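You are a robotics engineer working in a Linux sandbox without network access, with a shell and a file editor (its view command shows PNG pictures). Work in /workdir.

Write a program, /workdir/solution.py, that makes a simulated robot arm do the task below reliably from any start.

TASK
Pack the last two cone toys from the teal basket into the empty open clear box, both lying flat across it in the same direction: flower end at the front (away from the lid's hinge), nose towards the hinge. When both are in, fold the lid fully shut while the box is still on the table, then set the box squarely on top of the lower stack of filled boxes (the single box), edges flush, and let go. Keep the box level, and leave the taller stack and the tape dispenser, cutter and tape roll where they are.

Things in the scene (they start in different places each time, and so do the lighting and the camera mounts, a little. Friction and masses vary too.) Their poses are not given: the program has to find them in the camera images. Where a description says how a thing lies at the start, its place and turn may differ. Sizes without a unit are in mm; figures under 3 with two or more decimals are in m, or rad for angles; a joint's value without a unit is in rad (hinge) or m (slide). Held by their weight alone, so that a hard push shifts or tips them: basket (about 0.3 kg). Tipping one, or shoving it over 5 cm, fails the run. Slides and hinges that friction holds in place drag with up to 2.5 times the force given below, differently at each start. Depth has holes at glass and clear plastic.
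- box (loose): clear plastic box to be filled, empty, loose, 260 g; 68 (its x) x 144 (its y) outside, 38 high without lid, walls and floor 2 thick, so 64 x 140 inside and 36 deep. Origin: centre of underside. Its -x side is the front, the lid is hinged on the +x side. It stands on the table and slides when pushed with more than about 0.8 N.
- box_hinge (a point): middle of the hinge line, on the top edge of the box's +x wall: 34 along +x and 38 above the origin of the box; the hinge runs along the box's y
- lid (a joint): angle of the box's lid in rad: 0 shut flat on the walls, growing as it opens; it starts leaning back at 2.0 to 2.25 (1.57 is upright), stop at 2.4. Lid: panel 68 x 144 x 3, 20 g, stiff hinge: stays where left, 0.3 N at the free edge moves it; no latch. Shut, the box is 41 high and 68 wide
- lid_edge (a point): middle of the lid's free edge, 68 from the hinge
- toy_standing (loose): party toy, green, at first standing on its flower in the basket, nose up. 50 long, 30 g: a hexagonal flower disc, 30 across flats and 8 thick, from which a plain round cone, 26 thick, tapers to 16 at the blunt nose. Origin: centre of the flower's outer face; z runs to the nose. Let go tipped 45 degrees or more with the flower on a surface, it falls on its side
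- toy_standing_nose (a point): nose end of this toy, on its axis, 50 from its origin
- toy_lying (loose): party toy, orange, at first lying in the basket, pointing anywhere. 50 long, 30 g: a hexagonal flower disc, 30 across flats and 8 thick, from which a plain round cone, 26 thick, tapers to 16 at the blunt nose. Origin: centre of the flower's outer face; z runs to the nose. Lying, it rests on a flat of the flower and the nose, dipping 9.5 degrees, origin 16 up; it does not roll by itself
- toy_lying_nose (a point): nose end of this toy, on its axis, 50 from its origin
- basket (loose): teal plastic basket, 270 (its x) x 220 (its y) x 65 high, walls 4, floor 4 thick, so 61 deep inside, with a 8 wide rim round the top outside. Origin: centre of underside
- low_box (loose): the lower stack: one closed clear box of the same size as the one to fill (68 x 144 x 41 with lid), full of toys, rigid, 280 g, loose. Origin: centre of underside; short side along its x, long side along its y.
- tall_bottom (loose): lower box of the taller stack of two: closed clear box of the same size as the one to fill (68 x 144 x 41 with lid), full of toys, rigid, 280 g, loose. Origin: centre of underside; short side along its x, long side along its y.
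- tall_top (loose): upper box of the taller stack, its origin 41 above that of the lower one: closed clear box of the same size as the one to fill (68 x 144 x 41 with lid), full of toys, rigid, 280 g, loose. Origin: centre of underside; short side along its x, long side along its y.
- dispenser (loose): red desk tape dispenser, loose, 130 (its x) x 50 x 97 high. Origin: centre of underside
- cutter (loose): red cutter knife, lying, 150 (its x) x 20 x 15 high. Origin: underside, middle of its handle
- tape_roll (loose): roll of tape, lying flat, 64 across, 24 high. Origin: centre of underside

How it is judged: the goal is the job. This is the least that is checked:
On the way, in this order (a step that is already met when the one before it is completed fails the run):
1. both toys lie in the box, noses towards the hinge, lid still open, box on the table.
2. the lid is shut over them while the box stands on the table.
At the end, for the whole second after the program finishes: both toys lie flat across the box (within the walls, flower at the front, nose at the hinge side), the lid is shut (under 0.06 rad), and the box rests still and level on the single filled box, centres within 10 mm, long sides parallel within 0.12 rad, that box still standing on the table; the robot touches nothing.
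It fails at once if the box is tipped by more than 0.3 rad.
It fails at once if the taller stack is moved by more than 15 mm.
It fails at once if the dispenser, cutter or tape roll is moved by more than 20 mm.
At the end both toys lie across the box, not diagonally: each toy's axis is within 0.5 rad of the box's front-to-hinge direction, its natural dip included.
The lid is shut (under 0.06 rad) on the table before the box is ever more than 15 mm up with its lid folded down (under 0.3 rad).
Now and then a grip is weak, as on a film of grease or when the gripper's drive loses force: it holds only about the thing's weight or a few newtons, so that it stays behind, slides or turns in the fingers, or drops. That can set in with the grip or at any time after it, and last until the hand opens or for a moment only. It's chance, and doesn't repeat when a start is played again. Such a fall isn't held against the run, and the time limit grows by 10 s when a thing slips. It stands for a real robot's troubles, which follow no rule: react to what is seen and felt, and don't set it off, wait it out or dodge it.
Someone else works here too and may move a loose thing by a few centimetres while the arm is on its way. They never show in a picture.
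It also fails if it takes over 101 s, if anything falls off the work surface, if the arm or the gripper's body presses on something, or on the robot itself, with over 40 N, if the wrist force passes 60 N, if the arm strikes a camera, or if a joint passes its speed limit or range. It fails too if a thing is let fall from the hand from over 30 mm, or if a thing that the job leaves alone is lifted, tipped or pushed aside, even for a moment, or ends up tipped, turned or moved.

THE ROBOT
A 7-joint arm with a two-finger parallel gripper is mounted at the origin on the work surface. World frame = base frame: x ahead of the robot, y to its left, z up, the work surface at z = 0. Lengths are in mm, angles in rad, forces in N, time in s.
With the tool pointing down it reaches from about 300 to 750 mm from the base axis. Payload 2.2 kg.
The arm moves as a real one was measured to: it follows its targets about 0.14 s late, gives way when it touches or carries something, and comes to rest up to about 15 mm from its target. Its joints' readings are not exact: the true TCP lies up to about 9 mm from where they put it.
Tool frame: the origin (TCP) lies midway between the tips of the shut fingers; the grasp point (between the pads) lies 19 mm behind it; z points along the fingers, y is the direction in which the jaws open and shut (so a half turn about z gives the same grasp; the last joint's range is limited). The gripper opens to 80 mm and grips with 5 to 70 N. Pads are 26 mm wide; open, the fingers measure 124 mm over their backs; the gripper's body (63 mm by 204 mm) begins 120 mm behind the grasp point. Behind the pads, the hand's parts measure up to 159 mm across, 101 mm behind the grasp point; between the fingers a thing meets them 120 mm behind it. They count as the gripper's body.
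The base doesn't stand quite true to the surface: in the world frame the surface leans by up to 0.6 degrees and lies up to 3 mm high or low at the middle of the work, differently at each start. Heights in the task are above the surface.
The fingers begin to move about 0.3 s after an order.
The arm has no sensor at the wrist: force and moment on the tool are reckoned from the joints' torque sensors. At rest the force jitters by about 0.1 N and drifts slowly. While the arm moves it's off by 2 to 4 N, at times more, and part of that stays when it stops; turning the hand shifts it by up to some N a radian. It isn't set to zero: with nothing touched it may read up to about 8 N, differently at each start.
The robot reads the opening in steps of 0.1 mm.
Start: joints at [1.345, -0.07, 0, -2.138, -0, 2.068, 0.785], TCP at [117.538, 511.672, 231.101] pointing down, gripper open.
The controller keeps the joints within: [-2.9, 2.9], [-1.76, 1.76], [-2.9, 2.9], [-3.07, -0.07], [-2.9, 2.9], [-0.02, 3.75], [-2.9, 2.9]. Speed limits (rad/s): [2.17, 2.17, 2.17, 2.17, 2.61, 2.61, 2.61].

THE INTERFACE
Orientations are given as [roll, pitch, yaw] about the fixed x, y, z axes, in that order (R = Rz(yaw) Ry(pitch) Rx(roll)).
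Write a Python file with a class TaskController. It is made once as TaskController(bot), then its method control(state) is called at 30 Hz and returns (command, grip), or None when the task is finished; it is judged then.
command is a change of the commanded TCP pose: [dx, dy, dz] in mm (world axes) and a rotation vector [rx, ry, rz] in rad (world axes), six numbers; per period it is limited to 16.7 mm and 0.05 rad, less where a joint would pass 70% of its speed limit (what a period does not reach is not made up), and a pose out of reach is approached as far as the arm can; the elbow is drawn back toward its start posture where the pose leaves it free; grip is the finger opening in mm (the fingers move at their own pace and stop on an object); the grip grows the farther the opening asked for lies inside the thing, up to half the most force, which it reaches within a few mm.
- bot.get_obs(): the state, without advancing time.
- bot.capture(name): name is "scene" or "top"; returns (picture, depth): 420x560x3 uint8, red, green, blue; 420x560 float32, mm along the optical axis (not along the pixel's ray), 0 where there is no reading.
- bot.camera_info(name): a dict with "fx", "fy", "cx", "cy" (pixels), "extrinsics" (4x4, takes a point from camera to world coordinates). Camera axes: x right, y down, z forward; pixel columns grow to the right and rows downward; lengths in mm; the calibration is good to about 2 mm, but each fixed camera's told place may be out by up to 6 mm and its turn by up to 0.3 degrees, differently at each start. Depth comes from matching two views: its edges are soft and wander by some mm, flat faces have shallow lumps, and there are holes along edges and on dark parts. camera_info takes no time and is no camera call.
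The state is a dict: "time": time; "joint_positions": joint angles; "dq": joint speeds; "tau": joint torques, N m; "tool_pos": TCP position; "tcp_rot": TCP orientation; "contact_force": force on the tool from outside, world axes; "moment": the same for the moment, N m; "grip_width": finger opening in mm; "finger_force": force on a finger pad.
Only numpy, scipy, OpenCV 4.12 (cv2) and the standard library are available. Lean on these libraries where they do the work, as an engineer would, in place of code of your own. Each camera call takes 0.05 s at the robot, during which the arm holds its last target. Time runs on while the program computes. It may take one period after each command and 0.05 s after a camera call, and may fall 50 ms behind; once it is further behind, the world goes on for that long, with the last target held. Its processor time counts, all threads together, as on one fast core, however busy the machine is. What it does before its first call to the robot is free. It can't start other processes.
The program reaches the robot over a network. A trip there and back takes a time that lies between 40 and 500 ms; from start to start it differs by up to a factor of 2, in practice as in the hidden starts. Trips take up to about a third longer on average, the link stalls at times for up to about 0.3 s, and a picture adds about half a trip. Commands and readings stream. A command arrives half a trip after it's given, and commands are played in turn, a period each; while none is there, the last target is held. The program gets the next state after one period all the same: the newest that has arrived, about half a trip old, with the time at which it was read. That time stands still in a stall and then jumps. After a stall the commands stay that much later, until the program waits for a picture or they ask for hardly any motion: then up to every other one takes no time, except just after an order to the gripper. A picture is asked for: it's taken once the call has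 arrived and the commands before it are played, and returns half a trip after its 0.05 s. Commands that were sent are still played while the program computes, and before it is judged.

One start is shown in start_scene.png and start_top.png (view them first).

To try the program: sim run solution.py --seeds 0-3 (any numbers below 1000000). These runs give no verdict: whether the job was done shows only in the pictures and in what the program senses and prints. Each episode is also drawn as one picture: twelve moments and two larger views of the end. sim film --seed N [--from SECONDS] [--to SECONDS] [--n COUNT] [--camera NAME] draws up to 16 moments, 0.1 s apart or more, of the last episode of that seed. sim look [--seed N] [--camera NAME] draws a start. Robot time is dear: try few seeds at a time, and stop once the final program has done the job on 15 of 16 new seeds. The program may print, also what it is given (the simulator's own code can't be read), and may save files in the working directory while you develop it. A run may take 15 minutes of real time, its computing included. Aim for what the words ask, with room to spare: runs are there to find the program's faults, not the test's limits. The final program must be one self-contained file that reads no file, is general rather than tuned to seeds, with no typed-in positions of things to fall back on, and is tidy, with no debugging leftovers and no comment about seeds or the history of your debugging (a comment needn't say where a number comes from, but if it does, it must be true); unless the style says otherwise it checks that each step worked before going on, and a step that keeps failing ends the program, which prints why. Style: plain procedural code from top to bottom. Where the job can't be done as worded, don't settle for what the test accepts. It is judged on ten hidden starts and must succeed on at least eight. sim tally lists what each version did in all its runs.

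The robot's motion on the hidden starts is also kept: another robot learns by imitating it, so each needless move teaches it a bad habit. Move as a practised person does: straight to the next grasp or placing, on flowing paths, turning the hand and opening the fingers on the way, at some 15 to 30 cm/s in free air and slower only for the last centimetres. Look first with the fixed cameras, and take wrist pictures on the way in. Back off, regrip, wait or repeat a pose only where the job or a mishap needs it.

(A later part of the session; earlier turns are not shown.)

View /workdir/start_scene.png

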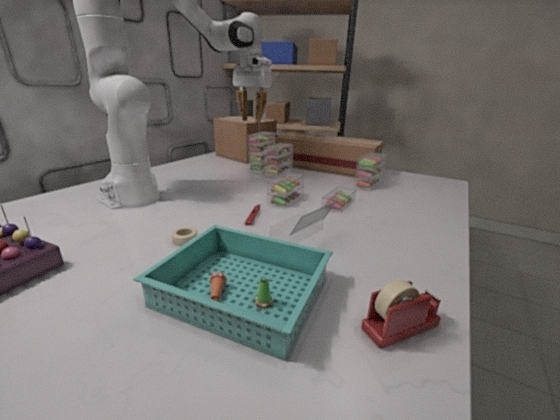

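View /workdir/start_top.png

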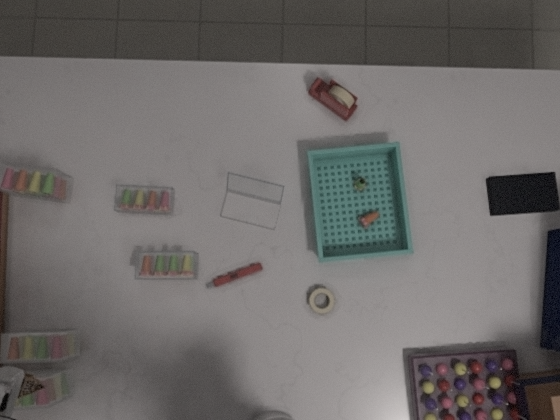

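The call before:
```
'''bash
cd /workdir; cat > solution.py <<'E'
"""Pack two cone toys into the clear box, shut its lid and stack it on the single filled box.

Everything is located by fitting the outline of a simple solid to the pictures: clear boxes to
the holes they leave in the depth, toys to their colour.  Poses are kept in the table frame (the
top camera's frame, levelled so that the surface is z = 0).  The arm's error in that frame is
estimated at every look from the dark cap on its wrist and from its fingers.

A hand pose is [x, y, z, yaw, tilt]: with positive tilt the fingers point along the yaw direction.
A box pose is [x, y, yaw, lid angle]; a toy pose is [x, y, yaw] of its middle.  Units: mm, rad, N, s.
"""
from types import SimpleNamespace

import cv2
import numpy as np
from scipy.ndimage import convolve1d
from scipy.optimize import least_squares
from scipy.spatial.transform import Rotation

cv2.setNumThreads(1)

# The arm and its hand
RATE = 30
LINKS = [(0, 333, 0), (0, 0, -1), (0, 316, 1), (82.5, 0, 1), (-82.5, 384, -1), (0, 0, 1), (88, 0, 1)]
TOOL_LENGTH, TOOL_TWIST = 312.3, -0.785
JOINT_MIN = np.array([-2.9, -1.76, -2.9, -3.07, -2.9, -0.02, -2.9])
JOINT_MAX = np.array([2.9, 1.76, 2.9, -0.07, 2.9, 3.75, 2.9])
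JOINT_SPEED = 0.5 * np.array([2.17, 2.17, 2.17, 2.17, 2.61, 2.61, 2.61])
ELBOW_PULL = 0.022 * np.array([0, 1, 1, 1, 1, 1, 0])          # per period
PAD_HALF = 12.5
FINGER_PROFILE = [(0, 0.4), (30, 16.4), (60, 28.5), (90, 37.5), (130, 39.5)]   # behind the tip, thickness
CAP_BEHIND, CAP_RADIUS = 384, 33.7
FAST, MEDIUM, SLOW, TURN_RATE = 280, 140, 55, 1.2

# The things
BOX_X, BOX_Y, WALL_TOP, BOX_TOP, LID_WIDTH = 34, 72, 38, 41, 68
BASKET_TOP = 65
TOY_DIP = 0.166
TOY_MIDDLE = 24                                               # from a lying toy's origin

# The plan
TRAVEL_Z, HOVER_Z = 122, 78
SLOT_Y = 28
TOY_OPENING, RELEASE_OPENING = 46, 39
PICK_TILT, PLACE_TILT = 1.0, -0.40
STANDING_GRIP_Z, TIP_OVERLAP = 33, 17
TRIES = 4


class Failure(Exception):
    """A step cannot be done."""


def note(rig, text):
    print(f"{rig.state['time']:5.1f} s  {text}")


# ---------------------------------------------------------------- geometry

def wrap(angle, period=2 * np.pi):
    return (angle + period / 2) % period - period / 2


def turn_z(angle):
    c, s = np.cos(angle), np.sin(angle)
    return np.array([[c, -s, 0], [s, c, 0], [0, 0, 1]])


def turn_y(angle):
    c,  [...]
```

```text
0 0.19 [503.57 114.04   0.09   2.12] [648.87 256.24  -0.    41.  ] [np.float32(164.0), np.float64(82.0), np.float32(164.0), np.float32(164.0)] [(array([ 463.77, -217.06,    3.2 ]), False, 4), (array([ 371.07, -218.31,    0.  ]), True, 4)] [ 6.71  8.77 -3.39]
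0 0.17 [503.55 114.06   0.09   2.13] [649.02 256.37  -0.    41.  ] [np.float32(164.0), np.float64(82.0), np.float32(164.0), np.float32(164.0)] [(array([ 463.78, -217.05,    3.2 ]), False, 4), (array([ 371.08, -218.28,    0.  ]), True, 4)] [ 6.76  8.71 -3.42]
1 0.23 [577.16   0.66   0.46   2.23] [606.99 292.16   0.28  41.  ] [np.float64(123.0), np.float64(82.0), np.float64(123.0), np.float64(164.0)] [(array([ 627.6 , -233.37,   -0.21]), False, 4), (array([ 491.36, -217.99,    0.  ]), True, 4)] [-3.73  1.01 -4.91]
1 0.22 [577.2    0.67   0.46   2.23] [606.94 292.14   0.28  41.  ] [np.float64(123.0), np.float64(82.0), np.float64(123.0), np.float64(164.0)] [(array([ 627.67, -233.39,   -0.21]), False, 4), (array([ 491.38, -218.02,    0.  ]), True, 4)] [-3.51  1.12 -4.96]
2 0.19 [648.89  17.23  -0.03   2.17] [554.28 230.45   0.11  41.  ] [np.float32(164.0), np.float64(82.0), np.float32(164.0), np.float64(164.0)] [(array([ 543.72, -221.37,    4.25]), False, 4), (array([ 438.12, -217.68,    0.  ]), True, 4)] [7.14 0.5  7.56]
2 0.19 [648.86  17.21  -0.03   2.17] [554.35 230.33   0.11  41.  ] [np.float32(164.0), np.float64(82.0), np.float32(164.0), np.float64(164.0)] [(array([ 543.76, -221.37,    4.25]), False, 4), (array([ 437.86, -217.66,    0.  ]), True, 4)] [7.1 0.4 7.6]
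3 0.20 [641.8  -36.41   0.04   2.13] [399.76 301.33   0.03  41.  ] [np.float64(82.0), np.float32(164.0), np.float64(123.0), np.float64(164.0)] [(array([ 546.48, -327.5 ,   -0.04]), False, 4), (array([ 414.95, -321.78,    0.  ]), True, 4)] [ 6.07 -4.77  3.53]
3 0.22 [641.81 -36.41   0.04   2.13] [399.85 301.4    0.03  41.  ] [np.float64(82.0), np.float64(123.0), np.float64(123.0), np.float64(164.0)] [(array([ 546.49, -327.48,   -0.04]), False, 4), (array([ 414.88, -321.53,    0.  ]), True, 4)] [ 5.95 -4.78  3.52]
4 0.21 [485.66  35.06   0.15   2.1 ] [505.46 227.21   0.06  41.  ] [np.float64(82.0), np.float32(164.0), np.float64(123.0), np.float32(164.0)] [(array([ 501.39, -180.27,    0.44]), False, 4), (array([ 371.83, -225.67,    0.  ]), True, 4)] [-12.13  12.72   2.92]
4 0.21 [485.66  35.05   0.15   2.1 ] [505.48 227.19   0.06  41.  ] [np.float64(82.0), np.float32(164.0), np.float64(123.0), np.float32(164.0)] [(array([ 501.43, -180.22,    0.44]), False, 4), (array([ 371.7 , -225.67,    0.  ]), True, 4)] [-12.21  12.63   2.97]
5 0.19 [519.85  45.62   0.21   2.19] [649.03 178.75  -0.22  41.  ] [np.float32(164.0), np.float64(82.0), np.float64(123.0), np.float64(164.0)] [(array([ 586.66, -212.82,    4.94]), False, 4), (array([ 473.48, -203.44,    0.  ]), True, 4)] [10.66 -2.7   3.15]
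5 0.19 [519.81  45.66   0.21   2.19] [648.98 178.75  -0.22  41.  ] [np.float32(164.0), np.float64(82.0), np.float64(123.0), np.float64(164.0)] [(array([ 586.68, -212.8 ,    4.94]), False, 4), (array([ 473.49, -203.21,    0.  ]), True, 4)] [10.75 -2.51  3.14]
6 0.16 [555.4   86.18   0.15   2.12] [497.59 278.    -0.14  41.  ] [np.float32(164.0), np.float64(82.0), np.float32(164.0), np.float32(164.0)] [(array([ 443.34, -207.04,    4.74]), False, 4), (array([ 555.23, -184.65,    0.  ]), True, 4)] [-2.96 -0.13  5.46]
6 0.16 [555.32  86.17   0.15   2.13] [497.58 277.98  -0.14  41.  ] [np.float32(164.0), np.float64(82.0), np.float32(164.0), np.float32(164.0)] [(array([ 443.35, -206.99,    4.73]), False, 4), (array([ 555.26, -184.68,    0.  ]), True, 4)] [-2.77 -0.41  5.36]
7 0.23 [508.61  55.89  -0.31   2.14] [621.54 303.31   0.06  41.  ] [np.float32(164.0), np.float64(82.0), np.float32(164.0), np.float64(123.0)] [(array([ 432.21, -370.35,    4.72]), False, 4), (array([ 555.99, -349.92,    0.  ]), True, 4)] [-1.96 -7.31  2.96]
7 0.21 [508.49  55.88  -0.31   2.15] [621.55 303.31   0.06  41.  ] [np.float32(164.0), np.float64(82.0), np.float32(164.0), np.float64(205.0)] [(array([ 432.23, -370.28,    4.72]), False, 4), (array([ 555.91, -349.82,    0.  ]), True, 4)] [-1.85 -7.13  2.91]
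8 0.18 [605.28   6.61  -0.23   2.05] [496.78 344.13   0.35  41.  ] [np.float32(164.0), np.float64(82.0), np.float32(164.0), np.float32(164.0)] [(array([ 384.81, -232.18,    2.18]), False, 4), (array([ 516.92, -238.73,    0.  ]), True, 4)] [-6.71 -0.79 -2.48]
8 0.17 [605.26   6.63  -0.23   2.05] [496.72 344.11   0.35  41.  ] [np.float32(164.0), np.float64(82.0), np.float32(164.0), np.float32(164.0)] [(array([ 384.78, -232.14,    2.18]), False, 4), (array([ 516.95, -238.77,    0.  ]), True, 4)] [-6.29 -0.8  -2.47]
9 0.24 [497.56 -36.56  -0.06   2.17] [569.26 368.    -0.04  41.  ] [np.float32(164.0), np.float64(82.0), np.float64(123.0), np.float32(164.0)] [(array([ 475.65, -366.48,    3.48]), False, 4), (array([ 623.95, -354.2 ,    0.  ]), True, 4)] [10.07  1.1   1.6 ]
9 0.21 [497.6  -36.54  -0.06   2.16] [569.18 367.98  -0.05  41.  ] [np.float32(164.0), np.float64(82.0), np.float64(123.0), np.float32(164.0)] [(array([ 475.68, -366.51,    3.48]), False, 4), (array([ 623.93, -354.17,    0.  ]), True, 4)] [10.01  1.08  1.56]
10 0.19 [540.89  86.32   0.23   2.18] [609.05 373.27   0.08  41.  ] [np.float32(164.0), np.float64(82.0), np.float32(164.0), np.float64(164.0)] [(array([ 570.22, -314.68,    5.08]), False, 4), (array([ 450.46, -249.38,    0.  ]), True, 4)] [-2.22  1.24  0.94]
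10 0.18 [540.93  86.28   0.23   2.18] [609.1  373.31   0.08  41.  ] [np.float32(164.0), np.float64(82.0), np.float32(164.0), np.float64(164.0)] [(array([ 570.22, -314.6 ,    5.08]), False, 4), (array([ 450.39, -249.31,    0.  ]), True, 4)] [-2.21  1.22  0.87]
11 0.19 [454.83  56.91   0.23   2.13] [525.49 356.09  -0.02  41.  ] [np.float64(123.0), np.float64(82.0), np.float64(123.0), np.float32(164.0)] [(array([ 547.77, -275.52,   -0.02]), False, 4), (array([ 626.49, -273.08,    0.  ]), True, 4)] [-0.4  -1.07  3.18]
11 0.19 [454.83  56.92   0.23   2.13] [525.48 356.1   -0.02  41.  ] [np.float64(123.0), np.float64(82.0), np.float64(123.0), np.float32(164.0)] [(array([ 547.75, -275.55,   -0.02]), False, 4), (array([ 626.31, -273.  ,    0.  ]), True, 4)] [-0.51 -1.09  3.17]
```

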